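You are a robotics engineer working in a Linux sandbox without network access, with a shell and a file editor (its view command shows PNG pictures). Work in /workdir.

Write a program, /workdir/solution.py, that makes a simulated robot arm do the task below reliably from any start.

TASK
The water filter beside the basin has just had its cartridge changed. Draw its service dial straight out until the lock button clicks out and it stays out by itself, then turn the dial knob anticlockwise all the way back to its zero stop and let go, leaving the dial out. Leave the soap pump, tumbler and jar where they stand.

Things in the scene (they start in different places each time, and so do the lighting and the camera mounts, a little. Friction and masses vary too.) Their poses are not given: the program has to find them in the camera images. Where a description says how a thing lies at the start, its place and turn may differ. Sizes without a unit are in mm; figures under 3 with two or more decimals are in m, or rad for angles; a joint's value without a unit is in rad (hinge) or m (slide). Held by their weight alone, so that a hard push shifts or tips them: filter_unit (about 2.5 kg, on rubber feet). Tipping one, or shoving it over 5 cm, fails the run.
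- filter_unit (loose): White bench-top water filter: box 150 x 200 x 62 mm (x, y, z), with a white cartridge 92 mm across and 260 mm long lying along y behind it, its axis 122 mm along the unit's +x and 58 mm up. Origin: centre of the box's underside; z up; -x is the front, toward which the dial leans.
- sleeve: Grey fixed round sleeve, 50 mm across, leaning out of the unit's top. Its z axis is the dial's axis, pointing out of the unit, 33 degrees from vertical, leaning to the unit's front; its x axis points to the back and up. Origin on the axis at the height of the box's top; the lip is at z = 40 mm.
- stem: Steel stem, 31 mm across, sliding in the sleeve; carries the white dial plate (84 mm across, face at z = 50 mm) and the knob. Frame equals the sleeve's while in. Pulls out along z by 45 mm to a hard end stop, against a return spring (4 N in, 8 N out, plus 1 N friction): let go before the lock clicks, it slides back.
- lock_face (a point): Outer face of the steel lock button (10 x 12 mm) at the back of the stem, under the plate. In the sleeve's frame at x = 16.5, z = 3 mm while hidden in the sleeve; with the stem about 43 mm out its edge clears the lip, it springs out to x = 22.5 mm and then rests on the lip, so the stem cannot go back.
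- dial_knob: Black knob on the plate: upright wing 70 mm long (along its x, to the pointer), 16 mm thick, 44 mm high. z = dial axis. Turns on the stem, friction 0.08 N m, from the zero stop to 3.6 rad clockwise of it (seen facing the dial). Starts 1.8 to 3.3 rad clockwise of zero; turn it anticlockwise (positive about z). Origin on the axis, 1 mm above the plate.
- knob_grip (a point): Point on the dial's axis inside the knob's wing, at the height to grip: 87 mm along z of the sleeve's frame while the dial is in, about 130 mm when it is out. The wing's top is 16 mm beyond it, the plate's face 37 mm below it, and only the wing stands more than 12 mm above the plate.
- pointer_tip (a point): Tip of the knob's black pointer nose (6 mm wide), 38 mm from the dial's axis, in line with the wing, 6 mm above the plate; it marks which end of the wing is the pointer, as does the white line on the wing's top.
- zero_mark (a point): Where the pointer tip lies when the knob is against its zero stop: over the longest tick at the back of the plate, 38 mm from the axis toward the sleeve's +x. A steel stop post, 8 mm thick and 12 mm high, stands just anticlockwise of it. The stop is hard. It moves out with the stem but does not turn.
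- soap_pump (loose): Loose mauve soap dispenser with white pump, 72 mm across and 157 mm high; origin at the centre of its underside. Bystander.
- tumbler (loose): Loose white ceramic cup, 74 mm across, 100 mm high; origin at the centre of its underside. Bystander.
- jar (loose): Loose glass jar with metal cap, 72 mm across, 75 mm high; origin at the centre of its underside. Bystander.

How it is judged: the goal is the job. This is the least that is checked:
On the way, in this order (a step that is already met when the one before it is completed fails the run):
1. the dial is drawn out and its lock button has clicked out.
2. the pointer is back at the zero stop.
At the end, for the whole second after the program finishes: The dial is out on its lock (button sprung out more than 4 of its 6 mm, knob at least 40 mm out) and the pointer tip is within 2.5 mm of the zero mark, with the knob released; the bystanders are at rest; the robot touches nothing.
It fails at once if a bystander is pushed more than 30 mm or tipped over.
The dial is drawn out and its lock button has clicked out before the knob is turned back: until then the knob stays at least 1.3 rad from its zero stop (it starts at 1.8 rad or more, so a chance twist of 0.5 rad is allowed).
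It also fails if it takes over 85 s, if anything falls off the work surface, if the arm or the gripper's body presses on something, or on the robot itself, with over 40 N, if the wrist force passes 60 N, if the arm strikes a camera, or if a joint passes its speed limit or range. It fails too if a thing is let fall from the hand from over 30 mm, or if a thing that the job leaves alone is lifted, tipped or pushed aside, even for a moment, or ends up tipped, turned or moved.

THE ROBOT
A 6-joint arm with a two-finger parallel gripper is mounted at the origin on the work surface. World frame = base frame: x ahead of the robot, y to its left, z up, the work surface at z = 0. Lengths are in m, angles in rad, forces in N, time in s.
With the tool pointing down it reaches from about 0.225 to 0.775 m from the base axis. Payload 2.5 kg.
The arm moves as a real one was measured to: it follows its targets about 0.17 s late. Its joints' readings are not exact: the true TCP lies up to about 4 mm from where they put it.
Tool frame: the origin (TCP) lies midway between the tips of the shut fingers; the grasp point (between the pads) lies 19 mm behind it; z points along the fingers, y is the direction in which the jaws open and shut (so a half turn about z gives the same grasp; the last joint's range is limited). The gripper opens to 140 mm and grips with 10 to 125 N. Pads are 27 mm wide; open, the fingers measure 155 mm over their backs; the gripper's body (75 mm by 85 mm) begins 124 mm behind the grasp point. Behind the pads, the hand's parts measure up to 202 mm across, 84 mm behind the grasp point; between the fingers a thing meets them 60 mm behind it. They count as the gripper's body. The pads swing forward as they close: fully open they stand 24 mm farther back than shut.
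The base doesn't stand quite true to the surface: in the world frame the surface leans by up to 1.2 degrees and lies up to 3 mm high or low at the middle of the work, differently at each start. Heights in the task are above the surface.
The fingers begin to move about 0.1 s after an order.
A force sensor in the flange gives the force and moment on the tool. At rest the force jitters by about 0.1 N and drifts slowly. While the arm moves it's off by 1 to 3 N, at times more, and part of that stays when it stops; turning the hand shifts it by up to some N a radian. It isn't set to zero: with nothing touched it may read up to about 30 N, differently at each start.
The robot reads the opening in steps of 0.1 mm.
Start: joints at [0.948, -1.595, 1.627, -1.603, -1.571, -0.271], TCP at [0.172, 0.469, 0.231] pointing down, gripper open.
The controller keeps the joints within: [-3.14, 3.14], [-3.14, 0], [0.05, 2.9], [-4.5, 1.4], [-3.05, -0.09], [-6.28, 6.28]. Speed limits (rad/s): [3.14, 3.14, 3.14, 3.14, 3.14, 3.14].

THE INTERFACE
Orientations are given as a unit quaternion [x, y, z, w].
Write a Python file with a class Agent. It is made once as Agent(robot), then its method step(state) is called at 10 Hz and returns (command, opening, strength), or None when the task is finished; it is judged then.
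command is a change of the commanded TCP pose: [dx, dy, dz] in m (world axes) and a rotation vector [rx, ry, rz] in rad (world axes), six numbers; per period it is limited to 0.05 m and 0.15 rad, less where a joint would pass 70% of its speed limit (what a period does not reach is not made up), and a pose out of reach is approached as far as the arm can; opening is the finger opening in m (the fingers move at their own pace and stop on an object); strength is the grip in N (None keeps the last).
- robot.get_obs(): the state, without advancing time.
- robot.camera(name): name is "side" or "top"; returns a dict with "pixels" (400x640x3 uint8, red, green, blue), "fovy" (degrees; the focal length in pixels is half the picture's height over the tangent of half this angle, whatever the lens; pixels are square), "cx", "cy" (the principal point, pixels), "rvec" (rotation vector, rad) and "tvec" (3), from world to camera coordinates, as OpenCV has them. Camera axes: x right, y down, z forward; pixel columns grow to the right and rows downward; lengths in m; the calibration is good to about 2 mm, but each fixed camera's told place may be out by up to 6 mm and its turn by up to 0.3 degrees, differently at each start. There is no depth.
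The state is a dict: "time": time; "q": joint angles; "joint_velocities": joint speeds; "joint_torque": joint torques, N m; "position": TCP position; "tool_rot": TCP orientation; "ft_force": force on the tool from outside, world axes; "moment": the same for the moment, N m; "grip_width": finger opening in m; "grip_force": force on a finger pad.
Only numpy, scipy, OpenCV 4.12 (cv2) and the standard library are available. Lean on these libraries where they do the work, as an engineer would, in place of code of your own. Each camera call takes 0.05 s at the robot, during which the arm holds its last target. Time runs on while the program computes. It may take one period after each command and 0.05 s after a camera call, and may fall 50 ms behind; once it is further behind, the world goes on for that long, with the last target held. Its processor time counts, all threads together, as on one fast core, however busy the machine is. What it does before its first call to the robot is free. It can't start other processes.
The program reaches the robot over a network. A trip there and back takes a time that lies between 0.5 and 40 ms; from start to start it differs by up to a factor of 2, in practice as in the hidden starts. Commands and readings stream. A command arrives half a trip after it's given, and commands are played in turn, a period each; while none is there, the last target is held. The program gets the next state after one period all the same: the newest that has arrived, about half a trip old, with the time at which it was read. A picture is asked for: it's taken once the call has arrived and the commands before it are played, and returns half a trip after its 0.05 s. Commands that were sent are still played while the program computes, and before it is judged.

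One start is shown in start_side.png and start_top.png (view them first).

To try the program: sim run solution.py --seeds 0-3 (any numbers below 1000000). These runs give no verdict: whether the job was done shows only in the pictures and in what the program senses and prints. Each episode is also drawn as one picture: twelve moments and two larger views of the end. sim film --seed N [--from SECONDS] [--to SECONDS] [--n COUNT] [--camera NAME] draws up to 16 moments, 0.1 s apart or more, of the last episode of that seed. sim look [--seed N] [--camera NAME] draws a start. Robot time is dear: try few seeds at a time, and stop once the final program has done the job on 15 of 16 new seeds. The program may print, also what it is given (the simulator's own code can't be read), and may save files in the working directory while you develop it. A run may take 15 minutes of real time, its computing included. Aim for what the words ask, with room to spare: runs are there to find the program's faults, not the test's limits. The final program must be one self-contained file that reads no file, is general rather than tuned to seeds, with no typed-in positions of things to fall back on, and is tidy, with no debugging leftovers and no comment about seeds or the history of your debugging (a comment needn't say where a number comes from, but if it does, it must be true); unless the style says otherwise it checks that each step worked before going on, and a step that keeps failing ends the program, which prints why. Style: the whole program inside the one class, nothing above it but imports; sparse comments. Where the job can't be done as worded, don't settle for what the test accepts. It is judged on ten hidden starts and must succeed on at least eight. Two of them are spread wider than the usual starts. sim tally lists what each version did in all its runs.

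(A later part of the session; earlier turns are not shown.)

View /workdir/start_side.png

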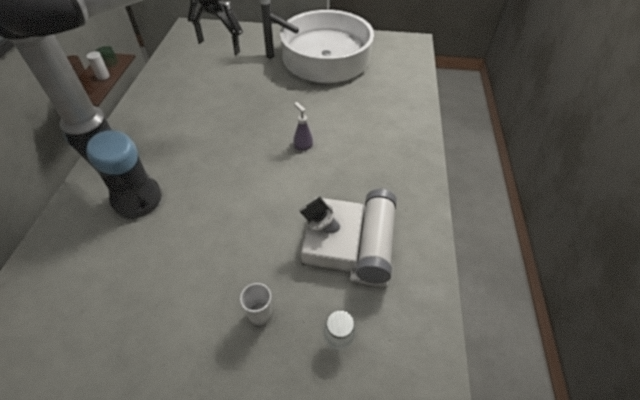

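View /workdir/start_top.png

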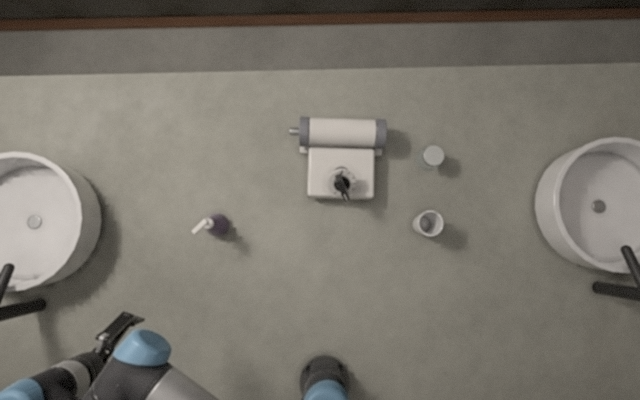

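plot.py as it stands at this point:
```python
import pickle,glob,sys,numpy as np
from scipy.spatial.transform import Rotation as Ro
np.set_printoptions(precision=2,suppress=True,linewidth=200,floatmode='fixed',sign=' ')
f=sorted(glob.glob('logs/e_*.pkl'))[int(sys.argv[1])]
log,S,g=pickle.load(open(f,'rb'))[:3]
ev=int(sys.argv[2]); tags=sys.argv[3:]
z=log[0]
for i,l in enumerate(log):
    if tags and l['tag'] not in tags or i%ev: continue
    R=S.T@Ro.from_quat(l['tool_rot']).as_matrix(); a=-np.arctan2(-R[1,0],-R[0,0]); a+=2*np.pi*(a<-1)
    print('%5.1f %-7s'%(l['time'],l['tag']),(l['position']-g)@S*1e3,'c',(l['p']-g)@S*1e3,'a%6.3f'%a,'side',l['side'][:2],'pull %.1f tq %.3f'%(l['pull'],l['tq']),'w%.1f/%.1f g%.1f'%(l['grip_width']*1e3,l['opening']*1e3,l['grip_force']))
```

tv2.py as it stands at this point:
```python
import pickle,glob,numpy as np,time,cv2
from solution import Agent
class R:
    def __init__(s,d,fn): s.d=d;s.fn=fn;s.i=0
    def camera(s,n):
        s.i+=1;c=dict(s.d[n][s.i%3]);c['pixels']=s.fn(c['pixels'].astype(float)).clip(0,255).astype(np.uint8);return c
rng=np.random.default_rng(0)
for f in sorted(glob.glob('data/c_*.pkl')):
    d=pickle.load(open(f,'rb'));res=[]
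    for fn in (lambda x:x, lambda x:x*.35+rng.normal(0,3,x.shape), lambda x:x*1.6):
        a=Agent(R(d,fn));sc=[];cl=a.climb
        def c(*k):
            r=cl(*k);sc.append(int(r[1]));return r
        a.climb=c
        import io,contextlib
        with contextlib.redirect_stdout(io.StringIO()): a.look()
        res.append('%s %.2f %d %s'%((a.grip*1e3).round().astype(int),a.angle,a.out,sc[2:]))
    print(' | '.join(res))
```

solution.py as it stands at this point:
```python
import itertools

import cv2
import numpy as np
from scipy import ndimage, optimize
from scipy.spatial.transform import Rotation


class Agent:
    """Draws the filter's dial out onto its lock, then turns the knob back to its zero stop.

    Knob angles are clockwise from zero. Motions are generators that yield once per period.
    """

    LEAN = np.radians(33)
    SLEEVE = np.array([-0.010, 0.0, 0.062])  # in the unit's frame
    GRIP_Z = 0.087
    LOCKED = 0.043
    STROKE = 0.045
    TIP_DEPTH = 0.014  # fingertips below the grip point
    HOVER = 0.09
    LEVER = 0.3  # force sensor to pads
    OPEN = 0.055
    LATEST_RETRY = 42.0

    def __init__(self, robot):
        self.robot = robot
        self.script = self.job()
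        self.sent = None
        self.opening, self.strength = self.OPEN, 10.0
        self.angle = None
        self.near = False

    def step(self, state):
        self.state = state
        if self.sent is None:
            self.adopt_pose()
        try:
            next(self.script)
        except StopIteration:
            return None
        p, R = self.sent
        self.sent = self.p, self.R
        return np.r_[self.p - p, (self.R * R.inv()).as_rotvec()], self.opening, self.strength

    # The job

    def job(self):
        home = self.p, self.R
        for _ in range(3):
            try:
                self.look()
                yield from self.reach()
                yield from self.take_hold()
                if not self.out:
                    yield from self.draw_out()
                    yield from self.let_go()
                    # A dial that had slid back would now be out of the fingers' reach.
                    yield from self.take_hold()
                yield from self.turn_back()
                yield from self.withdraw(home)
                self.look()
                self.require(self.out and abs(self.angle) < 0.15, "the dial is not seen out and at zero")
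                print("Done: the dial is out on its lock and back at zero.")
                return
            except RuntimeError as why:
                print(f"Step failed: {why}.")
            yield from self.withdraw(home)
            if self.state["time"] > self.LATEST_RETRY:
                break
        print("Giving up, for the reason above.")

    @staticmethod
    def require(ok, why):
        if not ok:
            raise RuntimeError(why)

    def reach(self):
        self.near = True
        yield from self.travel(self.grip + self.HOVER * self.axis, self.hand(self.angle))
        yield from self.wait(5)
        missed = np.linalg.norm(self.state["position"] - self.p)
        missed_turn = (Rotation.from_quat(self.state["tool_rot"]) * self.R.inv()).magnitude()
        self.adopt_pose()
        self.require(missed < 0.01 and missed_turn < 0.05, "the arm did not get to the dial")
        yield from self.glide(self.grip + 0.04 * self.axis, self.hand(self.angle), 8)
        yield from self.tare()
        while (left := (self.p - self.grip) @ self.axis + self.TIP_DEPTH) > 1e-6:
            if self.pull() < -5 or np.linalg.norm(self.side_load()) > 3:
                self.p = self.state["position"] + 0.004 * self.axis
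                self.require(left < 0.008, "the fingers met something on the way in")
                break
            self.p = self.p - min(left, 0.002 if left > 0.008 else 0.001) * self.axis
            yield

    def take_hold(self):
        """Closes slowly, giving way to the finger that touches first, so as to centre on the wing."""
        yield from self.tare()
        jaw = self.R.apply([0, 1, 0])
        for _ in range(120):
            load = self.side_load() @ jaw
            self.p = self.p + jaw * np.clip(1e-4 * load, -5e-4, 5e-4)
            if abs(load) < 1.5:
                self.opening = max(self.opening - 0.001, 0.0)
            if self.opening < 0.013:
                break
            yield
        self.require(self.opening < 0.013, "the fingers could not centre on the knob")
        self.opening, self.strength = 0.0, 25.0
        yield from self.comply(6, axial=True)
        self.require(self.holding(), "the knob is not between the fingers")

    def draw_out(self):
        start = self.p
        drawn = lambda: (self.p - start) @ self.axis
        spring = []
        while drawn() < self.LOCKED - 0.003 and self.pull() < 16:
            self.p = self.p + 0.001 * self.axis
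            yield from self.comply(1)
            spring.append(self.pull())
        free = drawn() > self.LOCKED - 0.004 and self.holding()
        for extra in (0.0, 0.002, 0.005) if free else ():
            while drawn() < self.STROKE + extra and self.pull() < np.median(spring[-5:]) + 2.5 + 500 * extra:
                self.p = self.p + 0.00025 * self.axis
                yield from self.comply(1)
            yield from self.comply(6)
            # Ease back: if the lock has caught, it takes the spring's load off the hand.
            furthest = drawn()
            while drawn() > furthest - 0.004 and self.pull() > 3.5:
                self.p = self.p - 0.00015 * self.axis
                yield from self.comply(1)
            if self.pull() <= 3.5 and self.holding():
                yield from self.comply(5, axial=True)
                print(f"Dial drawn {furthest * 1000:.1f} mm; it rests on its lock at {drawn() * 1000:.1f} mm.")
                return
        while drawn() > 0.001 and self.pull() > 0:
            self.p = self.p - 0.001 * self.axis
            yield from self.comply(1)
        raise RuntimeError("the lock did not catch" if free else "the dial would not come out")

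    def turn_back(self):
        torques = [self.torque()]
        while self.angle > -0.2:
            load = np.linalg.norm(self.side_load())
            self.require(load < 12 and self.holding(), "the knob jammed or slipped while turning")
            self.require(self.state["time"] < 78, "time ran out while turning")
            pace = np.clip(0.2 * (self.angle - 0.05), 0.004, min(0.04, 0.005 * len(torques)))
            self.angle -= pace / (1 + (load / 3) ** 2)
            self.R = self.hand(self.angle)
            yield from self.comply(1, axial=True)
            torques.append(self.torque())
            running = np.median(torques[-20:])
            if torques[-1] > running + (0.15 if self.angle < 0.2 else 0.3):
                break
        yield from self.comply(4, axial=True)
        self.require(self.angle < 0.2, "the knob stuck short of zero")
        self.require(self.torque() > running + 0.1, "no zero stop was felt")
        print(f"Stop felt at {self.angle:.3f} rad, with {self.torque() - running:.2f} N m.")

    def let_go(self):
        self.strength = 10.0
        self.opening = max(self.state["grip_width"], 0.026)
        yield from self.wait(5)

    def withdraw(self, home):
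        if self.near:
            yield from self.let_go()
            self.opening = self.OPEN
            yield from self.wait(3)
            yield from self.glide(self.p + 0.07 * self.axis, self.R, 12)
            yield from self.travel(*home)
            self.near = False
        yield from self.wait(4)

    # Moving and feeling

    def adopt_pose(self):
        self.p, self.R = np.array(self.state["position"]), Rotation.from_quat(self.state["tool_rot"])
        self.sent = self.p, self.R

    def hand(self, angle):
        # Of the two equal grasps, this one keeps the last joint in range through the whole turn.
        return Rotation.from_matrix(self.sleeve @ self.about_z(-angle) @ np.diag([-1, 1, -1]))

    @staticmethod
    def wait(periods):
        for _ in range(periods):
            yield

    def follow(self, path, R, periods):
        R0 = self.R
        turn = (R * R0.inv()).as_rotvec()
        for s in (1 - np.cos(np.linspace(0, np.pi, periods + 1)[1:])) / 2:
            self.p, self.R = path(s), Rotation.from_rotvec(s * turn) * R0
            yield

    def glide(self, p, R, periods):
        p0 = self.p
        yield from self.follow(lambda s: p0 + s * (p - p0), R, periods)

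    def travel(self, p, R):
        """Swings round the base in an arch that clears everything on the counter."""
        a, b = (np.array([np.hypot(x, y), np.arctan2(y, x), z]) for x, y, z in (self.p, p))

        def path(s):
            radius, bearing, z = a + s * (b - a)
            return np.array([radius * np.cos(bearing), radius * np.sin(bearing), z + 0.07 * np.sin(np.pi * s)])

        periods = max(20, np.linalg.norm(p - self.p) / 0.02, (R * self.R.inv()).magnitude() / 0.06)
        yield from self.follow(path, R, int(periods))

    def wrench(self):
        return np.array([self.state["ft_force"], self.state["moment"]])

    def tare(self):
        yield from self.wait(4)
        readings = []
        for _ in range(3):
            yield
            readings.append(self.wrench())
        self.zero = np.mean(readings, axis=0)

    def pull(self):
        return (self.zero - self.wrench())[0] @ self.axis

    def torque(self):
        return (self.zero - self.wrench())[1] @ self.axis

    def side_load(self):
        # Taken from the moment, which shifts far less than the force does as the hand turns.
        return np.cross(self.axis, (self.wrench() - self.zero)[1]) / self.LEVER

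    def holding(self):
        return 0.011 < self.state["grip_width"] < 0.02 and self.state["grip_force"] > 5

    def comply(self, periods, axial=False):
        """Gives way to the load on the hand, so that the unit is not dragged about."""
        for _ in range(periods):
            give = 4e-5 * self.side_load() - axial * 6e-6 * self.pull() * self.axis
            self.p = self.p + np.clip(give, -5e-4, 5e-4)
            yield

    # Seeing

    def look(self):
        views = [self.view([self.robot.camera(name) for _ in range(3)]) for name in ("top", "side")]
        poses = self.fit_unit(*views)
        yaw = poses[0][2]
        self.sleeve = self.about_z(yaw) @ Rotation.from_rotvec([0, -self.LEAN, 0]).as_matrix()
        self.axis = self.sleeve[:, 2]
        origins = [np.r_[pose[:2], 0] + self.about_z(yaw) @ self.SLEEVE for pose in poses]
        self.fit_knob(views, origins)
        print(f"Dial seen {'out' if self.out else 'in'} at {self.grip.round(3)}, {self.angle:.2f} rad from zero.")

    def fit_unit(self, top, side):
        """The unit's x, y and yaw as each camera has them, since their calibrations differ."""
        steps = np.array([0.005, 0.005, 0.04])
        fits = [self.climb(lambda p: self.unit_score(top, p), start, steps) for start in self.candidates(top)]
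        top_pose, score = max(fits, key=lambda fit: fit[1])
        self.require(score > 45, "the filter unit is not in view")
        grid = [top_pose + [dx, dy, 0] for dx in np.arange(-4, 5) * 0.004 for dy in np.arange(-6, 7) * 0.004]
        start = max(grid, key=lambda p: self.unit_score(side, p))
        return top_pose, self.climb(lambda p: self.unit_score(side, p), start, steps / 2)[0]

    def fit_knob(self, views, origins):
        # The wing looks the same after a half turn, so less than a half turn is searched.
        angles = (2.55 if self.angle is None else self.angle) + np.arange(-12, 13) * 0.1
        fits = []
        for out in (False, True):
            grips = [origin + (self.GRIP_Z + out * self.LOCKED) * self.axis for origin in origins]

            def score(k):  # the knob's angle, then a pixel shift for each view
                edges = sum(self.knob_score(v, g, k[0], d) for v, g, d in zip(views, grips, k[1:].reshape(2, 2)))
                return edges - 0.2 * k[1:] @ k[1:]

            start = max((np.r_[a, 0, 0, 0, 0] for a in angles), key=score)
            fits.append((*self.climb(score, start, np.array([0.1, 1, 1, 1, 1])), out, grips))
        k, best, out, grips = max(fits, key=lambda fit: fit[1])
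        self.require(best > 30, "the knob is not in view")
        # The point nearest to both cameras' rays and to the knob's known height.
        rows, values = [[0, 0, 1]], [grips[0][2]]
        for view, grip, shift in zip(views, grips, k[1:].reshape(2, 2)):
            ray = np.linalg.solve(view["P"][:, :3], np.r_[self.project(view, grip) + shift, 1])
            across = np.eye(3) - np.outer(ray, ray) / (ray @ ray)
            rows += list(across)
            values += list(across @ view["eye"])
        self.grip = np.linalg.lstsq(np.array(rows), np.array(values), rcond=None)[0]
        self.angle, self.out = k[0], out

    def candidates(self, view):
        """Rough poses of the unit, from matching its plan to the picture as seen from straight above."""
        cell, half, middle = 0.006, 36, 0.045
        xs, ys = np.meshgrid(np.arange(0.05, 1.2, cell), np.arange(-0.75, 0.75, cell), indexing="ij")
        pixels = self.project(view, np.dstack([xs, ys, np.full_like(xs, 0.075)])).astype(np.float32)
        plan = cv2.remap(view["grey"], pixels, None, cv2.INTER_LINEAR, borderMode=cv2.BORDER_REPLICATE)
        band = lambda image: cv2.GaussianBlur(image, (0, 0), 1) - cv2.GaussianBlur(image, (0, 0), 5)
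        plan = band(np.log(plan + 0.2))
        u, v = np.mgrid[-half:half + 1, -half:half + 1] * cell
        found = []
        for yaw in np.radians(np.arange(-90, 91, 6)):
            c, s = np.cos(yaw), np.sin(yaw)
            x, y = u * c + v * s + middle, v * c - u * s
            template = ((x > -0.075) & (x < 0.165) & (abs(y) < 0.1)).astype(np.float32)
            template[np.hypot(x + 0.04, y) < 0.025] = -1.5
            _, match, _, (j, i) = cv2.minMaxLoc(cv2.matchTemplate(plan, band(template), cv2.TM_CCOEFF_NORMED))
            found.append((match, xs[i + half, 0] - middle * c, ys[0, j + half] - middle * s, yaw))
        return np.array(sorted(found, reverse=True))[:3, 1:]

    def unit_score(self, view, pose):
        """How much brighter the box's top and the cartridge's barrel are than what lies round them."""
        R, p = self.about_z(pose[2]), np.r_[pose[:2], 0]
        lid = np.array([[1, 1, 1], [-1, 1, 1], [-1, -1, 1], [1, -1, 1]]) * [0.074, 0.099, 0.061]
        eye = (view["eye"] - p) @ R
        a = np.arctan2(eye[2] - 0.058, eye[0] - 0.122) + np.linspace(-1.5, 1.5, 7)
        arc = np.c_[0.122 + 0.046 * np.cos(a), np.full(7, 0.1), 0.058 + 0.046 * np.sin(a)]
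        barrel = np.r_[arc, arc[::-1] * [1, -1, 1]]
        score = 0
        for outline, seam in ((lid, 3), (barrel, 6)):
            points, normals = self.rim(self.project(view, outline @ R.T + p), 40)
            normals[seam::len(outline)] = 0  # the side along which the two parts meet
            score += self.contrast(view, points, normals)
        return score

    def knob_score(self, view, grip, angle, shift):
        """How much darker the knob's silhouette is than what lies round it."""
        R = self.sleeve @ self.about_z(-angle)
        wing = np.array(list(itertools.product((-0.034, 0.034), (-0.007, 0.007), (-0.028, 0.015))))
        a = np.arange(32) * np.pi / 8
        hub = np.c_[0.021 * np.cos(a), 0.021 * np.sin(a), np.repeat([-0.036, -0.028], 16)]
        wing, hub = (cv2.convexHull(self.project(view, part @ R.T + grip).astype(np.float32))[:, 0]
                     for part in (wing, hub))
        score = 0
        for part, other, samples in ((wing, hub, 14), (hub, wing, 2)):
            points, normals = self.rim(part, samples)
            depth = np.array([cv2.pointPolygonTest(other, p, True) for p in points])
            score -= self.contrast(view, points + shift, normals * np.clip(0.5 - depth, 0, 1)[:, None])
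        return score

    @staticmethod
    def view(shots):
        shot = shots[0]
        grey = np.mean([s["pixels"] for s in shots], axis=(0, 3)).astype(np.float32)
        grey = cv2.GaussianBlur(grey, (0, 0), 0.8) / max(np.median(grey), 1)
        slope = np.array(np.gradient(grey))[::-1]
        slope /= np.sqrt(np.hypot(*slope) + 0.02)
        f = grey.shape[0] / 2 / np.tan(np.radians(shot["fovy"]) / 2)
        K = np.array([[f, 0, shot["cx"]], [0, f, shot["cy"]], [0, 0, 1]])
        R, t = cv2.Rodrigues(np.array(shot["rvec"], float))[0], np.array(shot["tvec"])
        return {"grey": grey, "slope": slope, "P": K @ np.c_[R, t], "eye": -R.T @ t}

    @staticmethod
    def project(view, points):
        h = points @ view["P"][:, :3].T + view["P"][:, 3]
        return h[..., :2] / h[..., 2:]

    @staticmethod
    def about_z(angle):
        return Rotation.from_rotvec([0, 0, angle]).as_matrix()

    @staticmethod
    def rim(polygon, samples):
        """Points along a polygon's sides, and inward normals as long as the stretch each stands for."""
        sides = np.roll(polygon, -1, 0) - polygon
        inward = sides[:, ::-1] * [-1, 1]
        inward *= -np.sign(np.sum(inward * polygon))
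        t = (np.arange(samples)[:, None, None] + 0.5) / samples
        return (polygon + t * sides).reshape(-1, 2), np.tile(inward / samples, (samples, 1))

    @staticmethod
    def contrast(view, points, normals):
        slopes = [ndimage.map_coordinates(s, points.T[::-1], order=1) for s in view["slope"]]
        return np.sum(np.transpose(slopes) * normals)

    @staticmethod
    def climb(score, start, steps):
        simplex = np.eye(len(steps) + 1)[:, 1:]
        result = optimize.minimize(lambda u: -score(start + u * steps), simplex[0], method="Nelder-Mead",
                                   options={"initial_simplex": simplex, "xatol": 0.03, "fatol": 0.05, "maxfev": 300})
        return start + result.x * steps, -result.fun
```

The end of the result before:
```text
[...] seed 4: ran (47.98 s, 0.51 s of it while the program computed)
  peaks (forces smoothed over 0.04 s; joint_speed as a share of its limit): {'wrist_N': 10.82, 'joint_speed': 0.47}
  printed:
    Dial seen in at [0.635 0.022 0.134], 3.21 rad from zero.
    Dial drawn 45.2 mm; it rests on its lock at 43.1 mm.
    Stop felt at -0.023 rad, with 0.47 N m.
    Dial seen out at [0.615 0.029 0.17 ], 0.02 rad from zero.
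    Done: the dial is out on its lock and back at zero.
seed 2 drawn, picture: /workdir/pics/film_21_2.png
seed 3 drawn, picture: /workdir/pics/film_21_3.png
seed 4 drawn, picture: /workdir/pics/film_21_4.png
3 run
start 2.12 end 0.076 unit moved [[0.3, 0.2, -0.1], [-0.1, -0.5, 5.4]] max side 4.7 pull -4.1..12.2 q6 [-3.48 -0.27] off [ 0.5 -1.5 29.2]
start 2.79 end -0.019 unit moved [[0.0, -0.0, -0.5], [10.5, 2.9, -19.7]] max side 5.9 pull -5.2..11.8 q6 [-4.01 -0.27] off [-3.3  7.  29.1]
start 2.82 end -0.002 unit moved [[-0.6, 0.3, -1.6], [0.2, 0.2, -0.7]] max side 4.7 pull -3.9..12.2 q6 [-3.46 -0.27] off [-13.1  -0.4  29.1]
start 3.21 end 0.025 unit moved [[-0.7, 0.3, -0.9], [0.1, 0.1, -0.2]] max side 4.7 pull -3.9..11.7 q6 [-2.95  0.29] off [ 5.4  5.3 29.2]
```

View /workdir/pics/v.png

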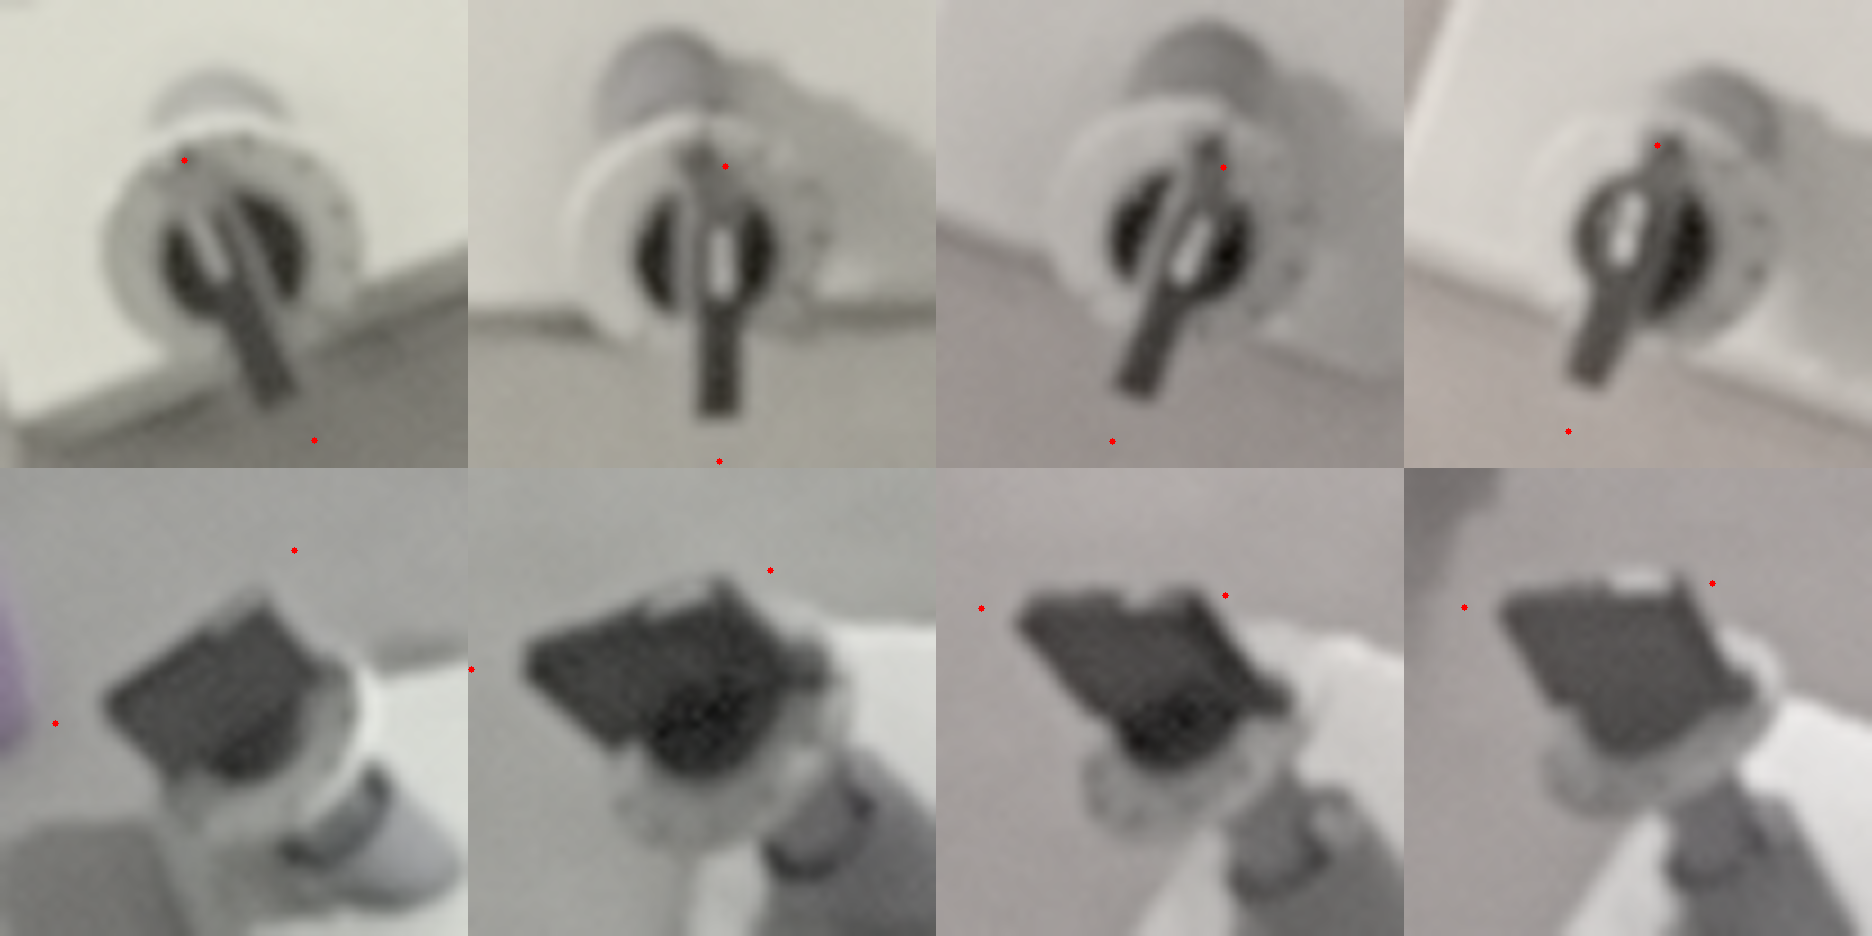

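```bash
cd /workdir; python3 plot.py -2 5 take_hold draw_out let_go turn_back | tail -62;  python3 plot.py -2 1 withdraw | head -12
```

```text
 13.1 take_hold [ -0.02   0.04 -14.00] c [ -0.02   0.06 -14.00] a 2.824 side [ 0.01  0.03] pull 0.2 tq 0.002 w21.0/19.0 g0.0
 13.6 take_hold [ -0.30   0.87 -14.00] c [ -0.40   1.23 -14.00] a 2.824 side [-0.24  0.25] pull -0.1 tq -0.007 w19.0/18.0 g0.1
 14.1 take_hold [ -0.58   1.87 -13.99] c [ -0.78   2.38 -14.00] a 2.824 side [-1.82  2.74] pull -2.7 tq 0.037 w16.2/16.0 g5.8
 14.6 take_hold [ -0.67   2.18 -13.91] c [ -0.88   2.25 -13.95] a 2.825 side [-1.18 -0.36] pull -3.2 tq 0.058 w15.2/0.0 g24.4
 15.1 draw_out [ -0.77   2.15 -13.81] c [ -0.85   2.22 -11.93] a 2.825 side [ 1.28 -0.13] pull 2.2 tq 0.063 w15.2/0.0 g24.2
 15.6 draw_out [-0.78  2.09 -9.78] c [-0.32  2.13 -6.93] a 2.825 side [ 1.83 -0.59] pull 7.6 tq 0.038 w15.2/0.0 g24.3
 16.1 draw_out [-0.68  2.01 -4.90] c [-0.11  2.01 -1.93] a 2.825 side [ 0.61 -0.57] pull 7.8 tq 0.048 w15.1/0.0 g24.3
 16.6 draw_out [-0.66  1.92  0.05] c [-0.04  1.92  3.07] a 2.825 side [ 0.26 -0.47] pull 9.2 tq 0.043 w15.1/0.0 g24.3
 17.1 draw_out [-0.64  1.83  5.03] c [ 0.01  1.83  8.07] a 2.825 side [ 0.17 -0.44] pull 10.0 tq 0.050 w15.1/0.0 g24.3
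 17.6 draw_out [-0.63  1.75 10.00] c [  0.06   1.74  13.07] a 2.825 side [ 0.25 -0.44] pull 10.2 tq 0.032 w15.1/0.0 g24.3
 18.1 draw_out [-0.62  1.66 14.97] c [  0.10   1.64  18.07] a 2.825 side [ 0.24 -0.51] pull 10.3 tq 0.068 w15.1/0.0 g24.3
 18.6 draw_out [-0.61  1.57 19.95] c [  0.15   1.54  23.07] a 2.825 side [ 0.24 -0.46] pull 10.8 tq 0.048 w15.1/0.0 g24.3
 19.1 draw_out [-0.59  1.48 24.88] c [  0.19   1.45  26.57] a 2.825 side [ 0.13 -0.45] pull 11.2 tq 0.056 w15.1/0.0 g24.3
 19.6 draw_out [-0.59  1.44 26.65] c [  0.23   1.39  27.82] a 2.825 side [ 0.18 -0.21] pull 11.3 tq 0.060 w15.1/0.0 g24.3
 20.1 draw_out [-0.57  1.41 27.89] c [  0.25   1.37  29.07] a 2.825 side [ 0.17 -0.11] pull 12.0 tq 0.057 w15.1/0.0 g24.3
 20.6 draw_out [-0.53  1.39 29.18] c [  0.25   1.35  30.32] a 2.825 side [-0.40 -0.11] pull 11.2 tq 0.047 w15.1/0.0 g24.4
 21.1 draw_out [-0.53  1.37 30.39] c [  0.27   1.32  31.07] a 2.825 side [ 0.16 -0.16] pull 11.6 tq 0.052 w15.1/0.0 g24.3
 21.6 draw_out [-0.51  1.35 30.56] c [  0.29   1.30  30.92] a 2.825 side [ 0.07 -0.08] pull 11.8 tq 0.050 w15.1/0.0 g24.3
 22.1 draw_out [-0.51  1.41 30.11] c [  0.18   1.37  30.17] a 2.825 side [-0.53  0.57] pull 9.6 tq 0.055 w15.1/0.0 g24.5
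 22.6 draw_out [-0.53  1.44 29.39] c [  0.12   1.42  29.42] a 2.825 side [-0.17  0.12] pull 9.2 tq 0.051 w15.1/0.0 g24.5
 23.1 draw_out [-0.46  1.46 28.85] c [-0.24  1.49 28.97] a 2.825 side [-3.53  0.52] pull -0.6 tq 0.052 w15.1/0.0 g25.5
 23.6 let_go  [-0.65  1.43 28.87] c [-0.55  1.51 28.97] a 2.825 side [-0.10 -0.32] pull 2.2 tq 0.038 w15.1/26.0 g25.3
 24.1 take_hold [-0.54  1.49 28.98] c [-0.55  1.51 28.97] a 2.825 side [ 0.02 -0.01] pull -0.2 tq 0.004 w26.0/26.0 g0.0
 24.6 take_hold [-0.54  1.49 28.98] c [-0.55  1.51 28.97] a 2.825 side [ 0.04 -0.02] pull 0.1 tq -0.008 w26.0/26.0 g0.0
 25.1 take_hold [-0.54  1.51 28.98] c [-0.55  1.52 28.97] a 2.824 side [ 0.01  0.02] pull 0.4 tq 0.006 w23.0/21.0 g0.0
 25.6 take_hold [-0.54  1.49 28.98] c [-0.55  1.52 28.97] a 2.825 side [-0.00  0.04] pull -0.0 tq 0.009 w18.0/16.0 g0.0
 26.1 take_hold [-0.50  1.44 29.03] c [-0.63  1.47 29.01] a 2.825 side [-1.03  0.56] pull -2.6 tq 0.063 w15.2/0.0 g24.5
 26.6 turn_back [-0.57  1.51 29.07] c [-0.64  1.55 29.04] a 2.824 side [ 0.34  0.42] pull -0.2 tq 0.072 w15.2/0.0 g24.3
 27.1 turn_back [-0.62  1.77 29.07] c [-0.68  1.78 29.07] a 2.768 side [-0.74  1.97] pull -1.0 tq 0.104 w15.2/0.0 g24.3
 27.6 turn_back [-0.87  2.32 29.07] c [-0.93  2.33 29.12] a 2.658 side [-1.30  2.87] pull -1.4 tq 0.103 w15.2/0.0 g24.2
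 28.1 turn_back [-1.16  2.88 29.08] c [-1.16  2.89 29.15] a 2.561 side [-1.25  2.80] pull -0.9 tq 0.119 w15.2/0.0 g24.2
 28.6 turn_back [-1.48  3.43 29.09] c [-1.46  3.43 29.17] a 2.463 side [-1.67  2.67] pull -0.2 tq 0.093 w15.2/0.0 g24.2
 29.1 turn_back [-1.84  3.93 29.09] c [-1.81  3.94 29.19] a 2.366 side [-1.79  2.51] pull -0.4 tq 0.097 w15.2/0.0 g24.2
 29.6 turn_back [-2.28  4.39 29.10] c [-2.26  4.39 29.23] a 2.270 side [-2.20  2.14] pull -1.0 tq 0.104 w15.2/0.0 g24.3
 30.1 turn_back [-2.77  4.78 29.12] c [-2.72  4.78 29.25] a 2.173 side [-2.31  1.94] pull -0.3 tq 0.095 w15.2/0.0 g24.4
 30.6 turn_back [-3.28  5.14 29.13] c [-3.22  5.13 29.28] a 2.075 side [-2.51  1.70] pull -0.5 tq 0.105 w15.2/0.0 g24.6
 31.1 turn_back [-3.82  5.44 29.15] c [-3.76  5.43 29.29] a 1.978 side [-2.73  1.43] pull -0.5 tq 0.099 w15.2/0.0 g24.7
 31.6 turn_back [-4.39  5.71 29.15] c [-4.32  5.70 29.31] a 1.880 side [-2.89  1.24] pull -0.1 tq 0.087 w15.2/0.0 g24.9
 32.1 turn_back [-4.97  5.91 29.16] c [-4.90  5.90 29.33] a 1.783 side [-2.85  0.76] pull 0.2 tq 0.085 w15.2/0.0 g25.0
 32.6 turn_back [-5.60  6.02 29.17] c [-5.51  6.02 29.35] a 1.686 side [-2.96  0.44] pull -0.8 tq 0.090 w15.2/0.0 g25.1
 33.1 turn_back [-6.23  6.03 29.17] c [-6.12  6.02 29.35] a 1.589 side [-3.07 -0.11] pull -0.6 tq 0.091 w15.2/0.0 g25.1
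 33.6 turn_back [-6.87  6.02 29.17] c [-6.76  6.00 29.36] a 1.492 side [-3.23 -0.12] pull -0.8 tq 0.066 w15.2/0.0 g25.1
 34.1 turn_back [-7.50  5.97 29.17] c [-7.37  5.96 29.36] a 1.396 side [-3.21 -0.34] pull 0.3 tq 0.075 w15.2/0.0 g25.1
 34.6 turn_back [-8.11  5.87 29.17] c [-7.99  5.86 29.35] a 1.301 side [-3.04 -0.69] pull 0.1 tq 0.056 w15.2/0.0 g25.1
 35.1 turn_back [-8.71  5.73 29.17] c [-8.60  5.72 29.34] a 1.205 side [-2.98 -0.78] pull 0.5 tq 0.050 w15.2/0.0 g25.0
 35.6 turn_back [-9.29  5.54 29.17] c [-9.18  5.53 29.34] a 1.107 side [-2.92 -1.09] pull 0.2 tq 0.035 w15.2/0.0 g24.9
 36.1 turn_back [-9.85  5.29 29.17] c [-9.73  5.28 29.34] a 1.010 side [-2.62 -1.38] pull -0.3 tq 0.027 w15.2/0.0 g24.8
 36.6 turn_back [-10.37   4.96  29.17] c [-10.25   4.96  29.33] a 0.911 side [-2.54 -1.71] pull 0.6 tq 0.039 w15.2/0.0 g24.6
 37.1 turn_back [-10.86   4.55  29.17] c [-10.74   4.55  29.32] a 0.813 side [-2.33 -2.17] pull 0.8 tq 0.023 w15.1/0.0 g24.5
 37.6 turn_back [-11.32   4.11  29.16] c [-11.18   4.12  29.31] a 0.718 side [-2.17 -2.37] pull 0.5 tq 0.023 w15.1/0.0 g24.4
 38.1 turn_back [-11.71   3.65  29.15] c [-11.58   3.64  29.29] a 0.623 side [-1.86 -2.41] pull 1.2 tq 0.018 w15.1/0.0 g24.3
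 38.6 turn_back [-12.07   3.13  29.14] c [-11.94   3.12  29.27] a 0.527 side [-1.72 -2.55] pull 0.6 tq -0.008 w15.1/0.0 g24.4
 39.1 turn_back [-12.39   2.58  29.12] c [-12.26   2.58  29.24] a 0.431 side [-1.47 -2.74] pull 1.5 tq -0.019 w15.1/0.0 g24.4
 39.6 turn_back [-12.66   2.01  29.11] c [-12.53   2.01  29.20] a 0.336 side [-1.17 -2.83] pull 1.2 tq -0.019 w15.1/0.0 g24.5
 40.1 turn_back [-12.88   1.42  29.08] c [-12.75   1.43  29.18] a 0.241 side [-0.99 -2.98] pull 1.5 tq -0.036 w15.1/0.0 g24.6
 40.6 turn_back [-13.02   0.89  29.07] c [-12.91   0.89  29.14] a 0.164 side [-0.75 -2.45] pull 0.8 tq -0.046 w15.1/0.0 g24.6
 41.1 turn_back [-13.10   0.50  29.05] c [-13.00   0.49  29.11] a 0.111 side [-0.43 -1.79] pull 1.1 tq -0.046 w15.1/0.0 g24.6
 41.6 turn_back [-13.14   0.23  29.04] c [-13.06   0.21  29.08] a 0.077 side [-0.22 -1.08] pull 1.2 tq -0.038 w15.1/0.0 g24.7
 42.1 turn_back [-13.15   0.08  29.04] c [-13.10   0.06  29.07] a 0.058 side [-0.15 -0.60] pull 0.3 tq -0.057 w15.1/0.0 g24.7
 42.6 turn_back [-13.18  -0.05  29.03] c [-13.12  -0.06  29.07] a 0.039 side [ 0.07 -0.67] pull 0.3 tq -0.042 w15.1/0.0 g24.7
 43.1 turn_back [-13.19  -0.18  29.02] c [-13.12  -0.19  29.07] a 0.020 side [-0.05 -0.57] pull -0.1 tq -0.062 w15.1/0.0 g24.7
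 43.6 turn_back [-13.18  -0.31  29.02] c [-13.12  -0.32  29.05] a 0.001 side [-0.10 -0.61] pull 0.2 tq -0.002 w15.1/0.0 g24.8
 44.1 withdraw [-13.22  -0.43  29.00] c [-13.14  -0.42  29.05] a-0.009 side [-0.11 -0.39] pull 0.1 tq 0.308 w15.2/26.0 g26.0
 44.2 withdraw [-13.22  -0.44  29.01] c [-13.14  -0.42  29.05] a-0.009 side [-0.06 -0.26] pull 0.5 tq 0.321 w15.2/26.0 g26.1
 44.3 withdraw [-13.15  -0.46  29.04] c [-13.14  -0.42  29.05] a-0.010 side [ 0.03 -0.69] pull 0.1 tq -0.166 w26.0/26.0 g0.0
 44.4 withdraw [-13.14  -0.44  29.05] c [-13.14  -0.42  29.05] a-0.010 side [ 0.05 -0.72] pull 0.1 tq -0.147 w26.0/26.0 g0.0
 44.5 withdraw [-13.13  -0.44  29.06] c [-13.14  -0.42  29.05] a-0.010 side [-0.00 -0.71] pull 0.2 tq -0.142 w26.0/26.0 g0.0
 44.6 withdraw [-13.13  -0.44  29.06] c [-13.14  -0.42  29.05] a-0.010 side [ 0.02 -0.70] pull 0.4 tq -0.155 w26.0/55.0 g0.0
 44.7 withdraw [-13.13  -0.44  29.06] c [-13.14  -0.42  29.05] a-0.010 side [-0.00 -0.72] pull 0.1 tq -0.155 w26.0/55.0 g0.0
 44.8 withdraw [-13.13  -0.44  29.06] c [-13.14  -0.42  29.05] a-0.010 side [ 0.02 -0.71] pull 0.1 tq -0.154 w46.2/55.0 g0.0
 44.9 withdraw [-13.13  -0.44  29.06] c [-13.14  -0.42  30.24] a-0.010 side [-0.00 -0.68] pull 0.3 tq -0.144 w55.0/55.0 g0.0
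 45.0 withdraw [-13.16  -0.43  29.12] c [-13.14  -0.42  33.74] a-0.010 side [ 0.03 -0.70] pull 0.3 tq -0.155 w55.0/55.0 g0.0
 45.1 withdraw [-13.21  -0.43  29.86] c [-13.14  -0.42  39.30] a-0.010 side [ 0.04 -0.76] pull 1.0 tq -0.155 w55.0/55.0 g0.0
 45.2 withdraw [-13.23  -0.44  32.16] c [-13.14  -0.42  46.55] a-0.010 side [ 0.01 -0.72] pull 0.6 tq -0.156 w55.0/55.0 g0.0
```

```bash
cd /workdir; python3 - <<'E'
s=open('solution.py').read()
old=s[s.index("        yield from self.travel(self.grip + self.HOVER"):s.index("        yield from self.glide(self.grip + 0.04")]
s=s.replace(old,'''        p, R = self.grip + self.HOVER * self.axis, self.hand(self.angle)
        for _ in range(2):
            yield from self.travel(p, R)
            yield from self.wait(5)
            self.adopt_pose()
            arrived = np.linalg.norm(self.p - p) < 0.005 and (self.R * R.inv()).magnitude() < 0.03
            if arrived:
                break
        self.require(arrived, "the arm did not get to the dial")
''').replace("0.04 * self.axis, self.hand(self.angle), 8)","0.04 * self.axis, R, 8)")
s=s.replace('''key=score)
            fits''','''key=score)
            start = max((np.r_[start[:3], d] for d in itertools.product(range(-4, 5, 2), repeat=2)), key=score)
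            fits''')
s=s.replace("self.p) / 0.02, (R * self.R.inv()).magnitude() / 0.06)","self.p) / 0.017, (R * self.R.inv()).magnitude() / 0.055)")
s=s.replace('''        spring = []
''','''        spring = [self.pull()]
''')
s=s.replace('''        for extra in (0.0, 0.002, 0.005) if free else ():
            while drawn() < self.STROKE + extra and self.pull() < np.median(spring[-5:]) + 2.5 + 500 * extra:
''','''        # Each try may go further, and pull harder than the spring alone needs, than the one before.
        tries = ((0.0, 2.5), (0.002, 3.0), (0.005, 4.5)) if free else ()
        for further, harder in tries:
            while drawn() < self.STROKE + further and self.pull() < np.median(spring[-5:]) + harder:
''')
open('solution.py','w').write(s)
E
python3 tv2.py | cut -c1-80
cat solution.py devtail.py > dev.py; cat >> dev.py <<'E'
Mid = Agent
class Agent(Mid):
    STROKE = 0.042
    def look(s):
        first = s.angle is None
        super().look()
        if first:
            s.grip = s.grip + s.sleeve @ [0.007, -0.007, -0.007]; s.angle += 0.2
E
sim run dev.py --seeds 5; python3 endv.py 1;  python3 plot.py -1 6 take_hold draw_out let_go turn_back
```

```text
[ 519 -117  134] 2.79 0 [88, 65, 65, 17] | [ 519 -117  134] 2.77 0 [88, 65, 66, 
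[603 208 131] 2.12 0 [101, 80, 52, 11] | [603 208 131] 2.12 0 [102, 81, 53, 8] |
[ 497 -125  135] 2.82 0 [99, 83, 62, 11] | [ 497 -125  135] 2.83 0 [100, 84, 63,
[659   1 135] 2.62 0 [96, 80, 65, 10] | [659   1 135] 2.61 0 [97, 81, 66, 11] | 
[505  83 135] 2.59 0 [112, 89, 58, 14] | [505  83 135] 2.59 0 [113, 90, 58, 14] 
[636  -4 136] 2.76 0 [96, 64, 58, 13] | [636  -4 136] 2.77 0 [97, 65, 59, 14] | 
[635  22 134] 3.21 0 [93, 70, 58, 23] | [635  22 134] 3.21 0 [93, 71, 58, 15] | 
[532 -33 136] 2.13 0 [84, 67, 62, 11] | [532 -33 136] 2.13 0 [85, 67, 63, 11] | 
[559  47 133] 2.72 0 [96, 57, 65, 14] | [559  47 134] 2.72 0 [97, 57, 65, 14] | 
[659 -68 135] 2.83 0 [100, 88, 57, 15] | [659 -68 135] 2.83 0 [101, 89, 58, 15] 
[595  60 138] 1.99 0 [104, 75, 61, 9] | [595  60 138] 1.99 0 [105, 76, 62, 9] | 
[568 -13 134] 3.05 0 [96, 76, 57, 19] | [568 -13 134] 3.05 0 [96, 78, 57, 19] | 
[556  59 135] 3.18 0 [100, 83, 55, 20] | [556  59 135] 3.18 0 [100, 83, 55, 23] 
[642 155 135] 3.03 0 [99, 62, 56, 16] | [642 155 135] 3.04 0 [99, 62, 57, 17] | 
[640 -66 133] 3.19 0 [105, 85, 57, 18] | [640 -66 133] 3.18 0 [105, 85, 58, 18] 
[585 117 134] 2.64 0 [95, 85, 56, 11] | [585 117 134] 2.64 0 [95, 86, 57, 10] | 
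seed 5: ran (60.78 s, 0.48 s of it while the program computed)
  peaks (forces smoothed over 0.04 s; joint_speed as a share of its limit): {'wrist_N': 10.87, 'joint_speed': 0.43}
  printed:
    Dial seen in at [0.505 0.083 0.135], 2.59 rad from zero.
    Dial drawn 47.1 mm; it rests on its lock at 44.4 mm.
    Stop felt at -0.004 rad, with 0.38 N m.
    Dial seen out at [0.481 0.09  0.171], 0.03 rad from zero.
    Done: the dial is out on its lock and back at zero.
seed 5 drawn, picture: /workdir/pics/film_22_5.png
1 run
start 2.59 end 0.031 unit moved [[-2.1, 1.9, -12.3], [-2.6, 1.5, -7.7]] max side 4.5 pull -4.7..12.2 q6 [-3.01 -0.21] off [-12.6  11.4  30.6]
  8.4 take_hold [  0.00  -0.01 -12.35] c [ -0.00  -0.00 -14.00] a 2.794 side [ 0.13 -0.08] pull 1.1 tq 0.007 w55.0/55.0 g0.0
  9.0 take_hold [ -0.00  -0.01 -14.01] c [ -0.00  -0.00 -14.00] a 2.794 side [ 0.08  0.01] pull 0.3 tq 0.016 w55.0/55.0 g0.0
  9.6 take_hold [  0.01  -0.02 -14.01] c [  0.01  -0.02 -14.00] a 2.794 side [ 0.02 -0.05] pull -0.0 tq -0.020 w51.0/49.0 g0.0
 10.2 take_hold [ -0.16   0.62 -13.96] c [ -0.35   0.97 -14.00] a 2.794 side [-0.75  2.13] pull -1.2 tq -0.040 w47.1/47.0 g1.0
 10.8 take_hold [ -0.54   1.63 -13.96] c [ -0.70   1.94 -14.00] a 2.794 side [-0.75  1.43] pull -1.0 tq -0.034 w45.0/45.0 g0.7
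 11.4 take_hold [ -0.93   2.79 -13.94] c [ -1.16   3.19 -14.00] a 2.794 side [-1.44  3.10] pull -2.1 tq -0.056 w42.0/42.0 g1.5
 12.0 take_hold [ -1.41   4.08 -13.95] c [ -1.54   4.25 -14.00] a 2.794 side [-1.84  4.06] pull -2.7 tq -0.073 w39.1/39.0 g2.0
 12.6 take_hold [ -1.84   5.18 -13.98] c [ -1.89   5.22 -14.00] a 2.794 side [-1.30  2.52] pull -1.7 tq -0.063 w37.1/36.0 g1.3
 13.2 take_hold [ -2.27   6.30 -13.99] c [ -2.30   6.34 -14.00] a 2.794 side [-0.61  0.95] pull -0.2 tq -0.073 w35.0/33.0 g0.6
 13.8 take_hold [ -2.68   7.41 -13.99] c [ -2.75   7.58 -14.00] a 2.794 side [-0.12 -0.06] pull 0.4 tq -0.034 w33.0/31.0 g0.2
 14.4 take_hold [ -3.11   8.67 -13.97] c [ -3.25   8.99 -14.00] a 2.794 side [-0.53  0.67] pull -0.1 tq -0.051 w30.0/29.0 g0.5
 15.0 take_hold [ -3.54   9.89 -13.97] c [ -3.73  10.31 -14.00] a 2.794 side [-1.05  1.89] pull -1.7 tq -0.063 w27.1/27.0 g1.0
 15.6 take_hold [ -4.00  11.13 -13.97] c [ -4.17  11.53 -14.00] a 2.794 side [-1.44  3.12] pull -1.6 tq -0.071 w24.1/24.0 g1.5
 16.2 take_hold [ -4.19  11.51 -13.98] c [ -4.15  11.46 -14.00] a 2.794 side [-0.72 -2.18] pull -1.6 tq -0.129 w21.2/20.0 g5.7
 16.8 take_hold [ -4.06  10.97 -14.02] c [ -3.97  10.96 -14.00] a 2.794 side [-0.77 -1.00] pull -0.6 tq -0.112 w17.4/15.0 g8.4
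 17.4 take_hold [ -4.19  10.80 -13.94] c [ -4.34  10.78 -13.91] a 2.794 side [-1.09 -0.00] pull -1.4 tq -0.100 w15.5/0.0 g24.0
 18.0 draw_out [ -4.44  10.75 -11.76] c [-4.04 10.90 -8.91] a 2.794 side [ 2.26  0.68] pull 8.8 tq -0.102 w15.5/0.0 g24.1
 18.6 draw_out [-4.32 10.68 -5.93] c [-3.75 10.86 -2.91] a 2.794 side [ 0.69 -0.43] pull 8.6 tq -0.068 w15.5/0.0 g24.1
 19.2 draw_out [-4.28 10.54  0.01] c [-3.65 10.72  3.09] a 2.794 side [ 0.27 -0.52] pull 8.9 tq -0.088 w15.5/0.0 g24.1
 19.8 draw_out [-4.32 10.49  5.96] c [-3.57 10.61  9.09] a 2.794 side [ 0.05  0.35] pull 10.0 tq -0.023 w15.5/0.0 g24.1
 20.4 draw_out [-4.40 10.50 11.92] c [-3.63 10.65 15.09] a 2.794 side [-0.45  0.30] pull 10.0 tq -0.057 w15.4/0.0 g24.1
 21.0 draw_out [-4.62 10.60 17.86] c [-3.80 10.76 21.09] a 2.794 side [-0.87  0.69] pull 10.3 tq -0.041 w15.4/0.0 g24.1
 21.6 draw_out [-4.91 10.79 23.81] c [-4.01 10.95 26.34] a 2.794 side [-1.14  0.91] pull 11.0 tq -0.010 w15.4/0.0 g24.2
 22.2 draw_out [-5.14 10.99 26.56] c [-4.28 11.17 27.84] a 2.794 side [-1.49  0.90] pull 11.8 tq 0.002 w15.3/0.0 g24.2
 22.8 draw_out [-5.33 11.15 27.47] c [-4.47 11.34 28.09] a 2.794 side [-0.66  0.54] pull 11.7 tq 0.022 w15.3/0.0 g24.3
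 23.4 draw_out [-5.39 11.24 27.23] c [-4.72 11.40 27.34] a 2.794 side [-1.12 -0.03] pull 8.2 tq 0.022 w15.3/0.0 g24.5
 24.0 draw_out [-5.44 11.19 26.40] c [-4.84 11.35 26.44] a 2.794 side [-0.21 -0.36] pull 8.4 tq -0.014 w15.3/0.0 g24.5
 24.6 draw_out [-5.45 11.19 25.53] c [-4.88 11.33 25.54] a 2.794 side [-0.12  0.05] pull 7.8 tq -0.017 w15.3/0.0 g24.5
 25.2 draw_out [-5.46 11.20 24.64] c [-4.89 11.34 24.64] a 2.794 side [ 0.06  0.12] pull 8.4 tq -0.014 w15.3/0.0 g24.5
 25.8 draw_out [-5.46 11.22 23.76] c [-4.90 11.36 24.54] a 2.794 side [-0.04  0.09] pull 7.6 tq -0.012 w15.3/0.0 g24.5
 26.4 draw_out [-5.63 11.36 24.84] c [-4.84 11.57 26.04] a 2.794 side [ 0.12  0.56] pull 10.9 tq 0.003 w15.3/0.0 g24.3
 27.0 draw_out [-5.75 11.50 26.30] c [-4.92 11.70 27.54] a 2.794 side [-0.34  0.27] pull 10.8 tq 0.060 w15.3/0.0 g24.3
 27.6 draw_out [-6.00 11.69 27.76] c [-5.10 11.84 29.04] a 2.794 side [-0.93  0.89] pull 11.5 tq 0.060 w15.3/0.0 g24.3
 28.2 draw_out [-6.17 11.80 29.25] c [-5.28 11.97 30.29] a 2.794 side [-0.85  0.73] pull 11.8 tq 0.062 w15.3/0.0 g24.3
 28.8 draw_out [-6.23 11.85 29.70] c [-5.41 12.04 30.14] a 2.794 side [-0.44  0.19] pull 11.4 tq 0.057 w15.3/0.0 g24.3
 29.4 draw_out [-6.23 11.83 29.16] c [-5.61 12.01 29.24] a 2.794 side [-0.67 -0.34] pull 8.5 tq 0.042 w15.3/0.0 g24.6
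 30.0 draw_out [-6.27 11.81 28.32] c [-5.69 11.96 28.34] a 2.794 side [-0.11 -0.04] pull 7.8 tq 0.023 w15.3/0.0 g24.6
 30.6 draw_out [-6.29 11.83 27.43] c [-5.71 11.98 27.44] a 2.794 side [ 0.04  0.14] pull 7.9 tq 0.047 w15.3/0.0 g24.6
 31.2 draw_out [-6.28 11.84 26.53] c [-5.71 12.01 26.54] a 2.794 side [-0.04  0.13] pull 8.3 tq 0.047 w15.3/0.0 g24.6
 31.8 draw_out [-6.35 11.88 26.13] c [-5.66 12.05 27.24] a 2.794 side [ 0.86  0.46] pull 10.8 tq 0.038 w15.3/0.0 g24.3
 32.4 draw_out [-6.44 12.00 27.50] c [-5.58 12.17 28.74] a 2.794 side [-0.37  0.67] pull 11.4 tq 0.047 w15.3/0.0 g24.3
 33.0 draw_out [-6.57 12.10 28.97] c [-5.66 12.24 30.24] a 2.794 side [-0.67  0.64] pull 11.3 tq 0.053 w15.3/0.0 g24.3
 33.6 draw_out [-6.59 12.12 30.48] c [-5.77 12.31 31.74] a 2.794 side [-0.77 -0.05] pull 10.1 tq 0.050 w15.3/0.0 g24.5
 34.2 draw_out [-6.60 12.09 32.01] c [-5.78 12.29 33.24] a 2.794 side [ 0.06 -0.00] pull 11.4 tq 0.070 w15.3/0.0 g24.3
 34.8 draw_out [-6.60 12.09 32.67] c [-5.77 12.28 33.24] a 2.794 side [ 0.05 -0.02] pull 11.4 tq 0.066 w15.3/0.0 g24.3
 35.4 draw_out [-6.58 12.05 32.23] c [-5.89 12.22 32.34] a 2.794 side [-0.55 -0.42] pull 9.6 tq 0.051 w15.3/0.0 g24.5
 36.0 draw_out [-6.61 12.03 31.37] c [-5.95 12.20 31.44] a 2.794 side [-0.17  0.12] pull 8.9 tq 0.072 w15.3/0.0 g24.5
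 36.6 draw_out [-6.57 12.06 30.56] c [-6.06 12.21 30.54] a 2.794 side [-1.76 -0.40] pull 4.6 tq 0.068 w15.3/0.0 g24.9
 37.2 let_go  [-6.70 12.04 30.40] c [-6.61 12.09 30.52] a 2.794 side [-0.81 -0.03] pull 2.3 tq 0.030 w15.3/26.0 g25.2
 37.8 take_hold [-6.61 12.07 30.51] c [-6.61 12.09 30.52] a 2.794 side [ 0.04 -0.07] pull 0.8 tq -0.013 w26.0/26.0 g0.0
 38.4 take_hold [-6.61 12.07 30.51] c [-6.61 12.08 30.52] a 2.794 side [-0.05 -0.03] pull -0.0 tq -0.002 w26.0/25.0 g0.0
 39.0 take_hold [-6.61 12.06 30.51] c [-6.60 12.07 30.52] a 2.794 side [-0.04 -0.00] pull 0.2 tq -0.000 w21.0/19.0 g0.0
 39.6 take_hold [-6.57 12.01 30.54] c [-6.60 11.99 30.53] a 2.794 side [-0.53 -0.20] pull -1.5 tq -0.044 w16.1/0.0 g10.5
 40.2 turn_back [-6.65 12.10 30.60] c [-6.73 12.12 30.58] a 2.794 side [-0.02  0.67] pull -0.7 tq -0.076 w15.3/0.0 g24.5
 40.8 turn_back [-6.66 12.25 30.61] c [-6.71 12.28 30.59] a 2.736 side [-0.09  1.01] pull -0.6 tq 0.064 w15.3/0.0 g24.3
 41.4 turn_back [-6.82 12.69 30.61] c [-6.83 12.72 30.62] a 2.560 side [-0.84  2.09] pull -1.2 tq 0.068 w15.3/0.0 g24.2
 42.0 turn_back [-7.06 13.13 30.61] c [-7.08 13.17 30.65] a 2.402 side [-1.12  1.84] pull -1.2 tq 0.044 w15.3/0.0 g24.2
 42.6 turn_back [-7.38 13.51 30.63] c [-7.43 13.54 30.69] a 2.241 side [-2.11  1.18] pull -2.2 tq 0.007 w15.3/0.0 g24.3
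 43.2 turn_back [-7.81 13.78 30.65] c [-7.82 13.84 30.71] a 2.083 side [-1.81  1.04] pull -0.7 tq 0.035 w15.3/0.0 g24.4
 43.8 turn_back [-8.24 14.00 30.66] c [-8.26 14.06 30.74] a 1.917 side [-1.86  0.84] pull -0.9 tq 0.032 w15.3/0.0 g24.8
 44.4 turn_back [-8.71 14.14 30.68] c [-8.70 14.20 30.77] a 1.752 side [-2.01  0.50] pull -0.9 tq 0.065 w15.3/0.0 g25.3
 45.0 turn_back [-9.21 14.19 30.69] c [-9.19 14.26 30.80] a 1.587 side [-2.09  0.07] pull -0.6 tq 0.089 w15.3/0.0 g25.6
 45.6 turn_back [-9.70 14.15 30.69] c [-9.67 14.23 30.81] a 1.421 side [-1.98 -0.28] pull 0.2 tq 0.109 w15.3/0.0 g25.6
 46.2 turn_back [-10.18  14.06  30.69] c [-10.16  14.14  30.82] a 1.256 side [-2.08 -0.56] pull -0.3 tq 0.169 w15.3/0.0 g25.6
 46.8 turn_back [-10.63  13.88  30.69] c [-10.59  13.97  30.81] a 1.091 side [-1.90 -0.93] pull 0.2 tq 0.215 w15.3/0.0 g25.5
 47.4 turn_back [-11.06  13.68  30.69] c [-11.04  13.77  30.80] a 0.928 side [-1.78 -0.75] pull 0.6 tq 0.269 w15.3/0.0 g25.3
 48.0 turn_back [-11.43  13.42  30.69] c [-11.44  13.52  30.79] a 0.759 side [-1.63 -1.26] pull -0.3 tq 0.336 w15.3/0.0 g25.0
 48.6 turn_back [-11.74  13.13  30.70] c [-11.76  13.21  30.79] a 0.589 side [-1.32 -1.38] pull -0.4 tq 0.414 w15.3/0.0 g24.6
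 49.2 turn_back [-12.00  12.72  30.69] c [-12.04  12.82  30.77] a 0.419 side [-0.97 -1.62] pull 0.9 tq 0.434 w15.3/0.0 g24.4
 49.8 turn_back [-12.22  12.27  30.66] c [-12.25  12.35  30.75] a 0.258 side [-0.63 -2.11] pull -0.6 tq 0.496 w15.3/0.0 g24.4
 50.4 turn_back [-12.33  11.88  30.66] c [-12.34  11.96  30.72] a 0.136 side [-0.32 -1.34] pull 0.3 tq 0.520 w15.3/0.0 g24.4
 51.0 turn_back [-12.37  11.67  30.65] c [-12.43  11.77  30.67] a 0.078 side [-0.51 -0.64] pull 1.3 tq 0.549 w15.3/0.0 g24.5
 51.6 turn_back [-12.40  11.57  30.63] c [-12.50  11.66  30.62] a 0.053 side [-0.16 -0.34] pull 0.8 tq 0.556 w15.3/0.0 g24.6
 52.2 turn_back [-12.40  11.47  30.63] c [-12.53  11.55  30.61] a 0.029 side [-0.14 -0.55] pull 0.0 tq 0.563 w15.3/0.0 g24.6
 52.8 turn_back [-12.42  11.37  30.62] c [-12.55  11.43  30.59] a 0.006 side [-0.01 -0.41] pull -0.1 tq 0.599 w15.3/0.0 g24.7
```

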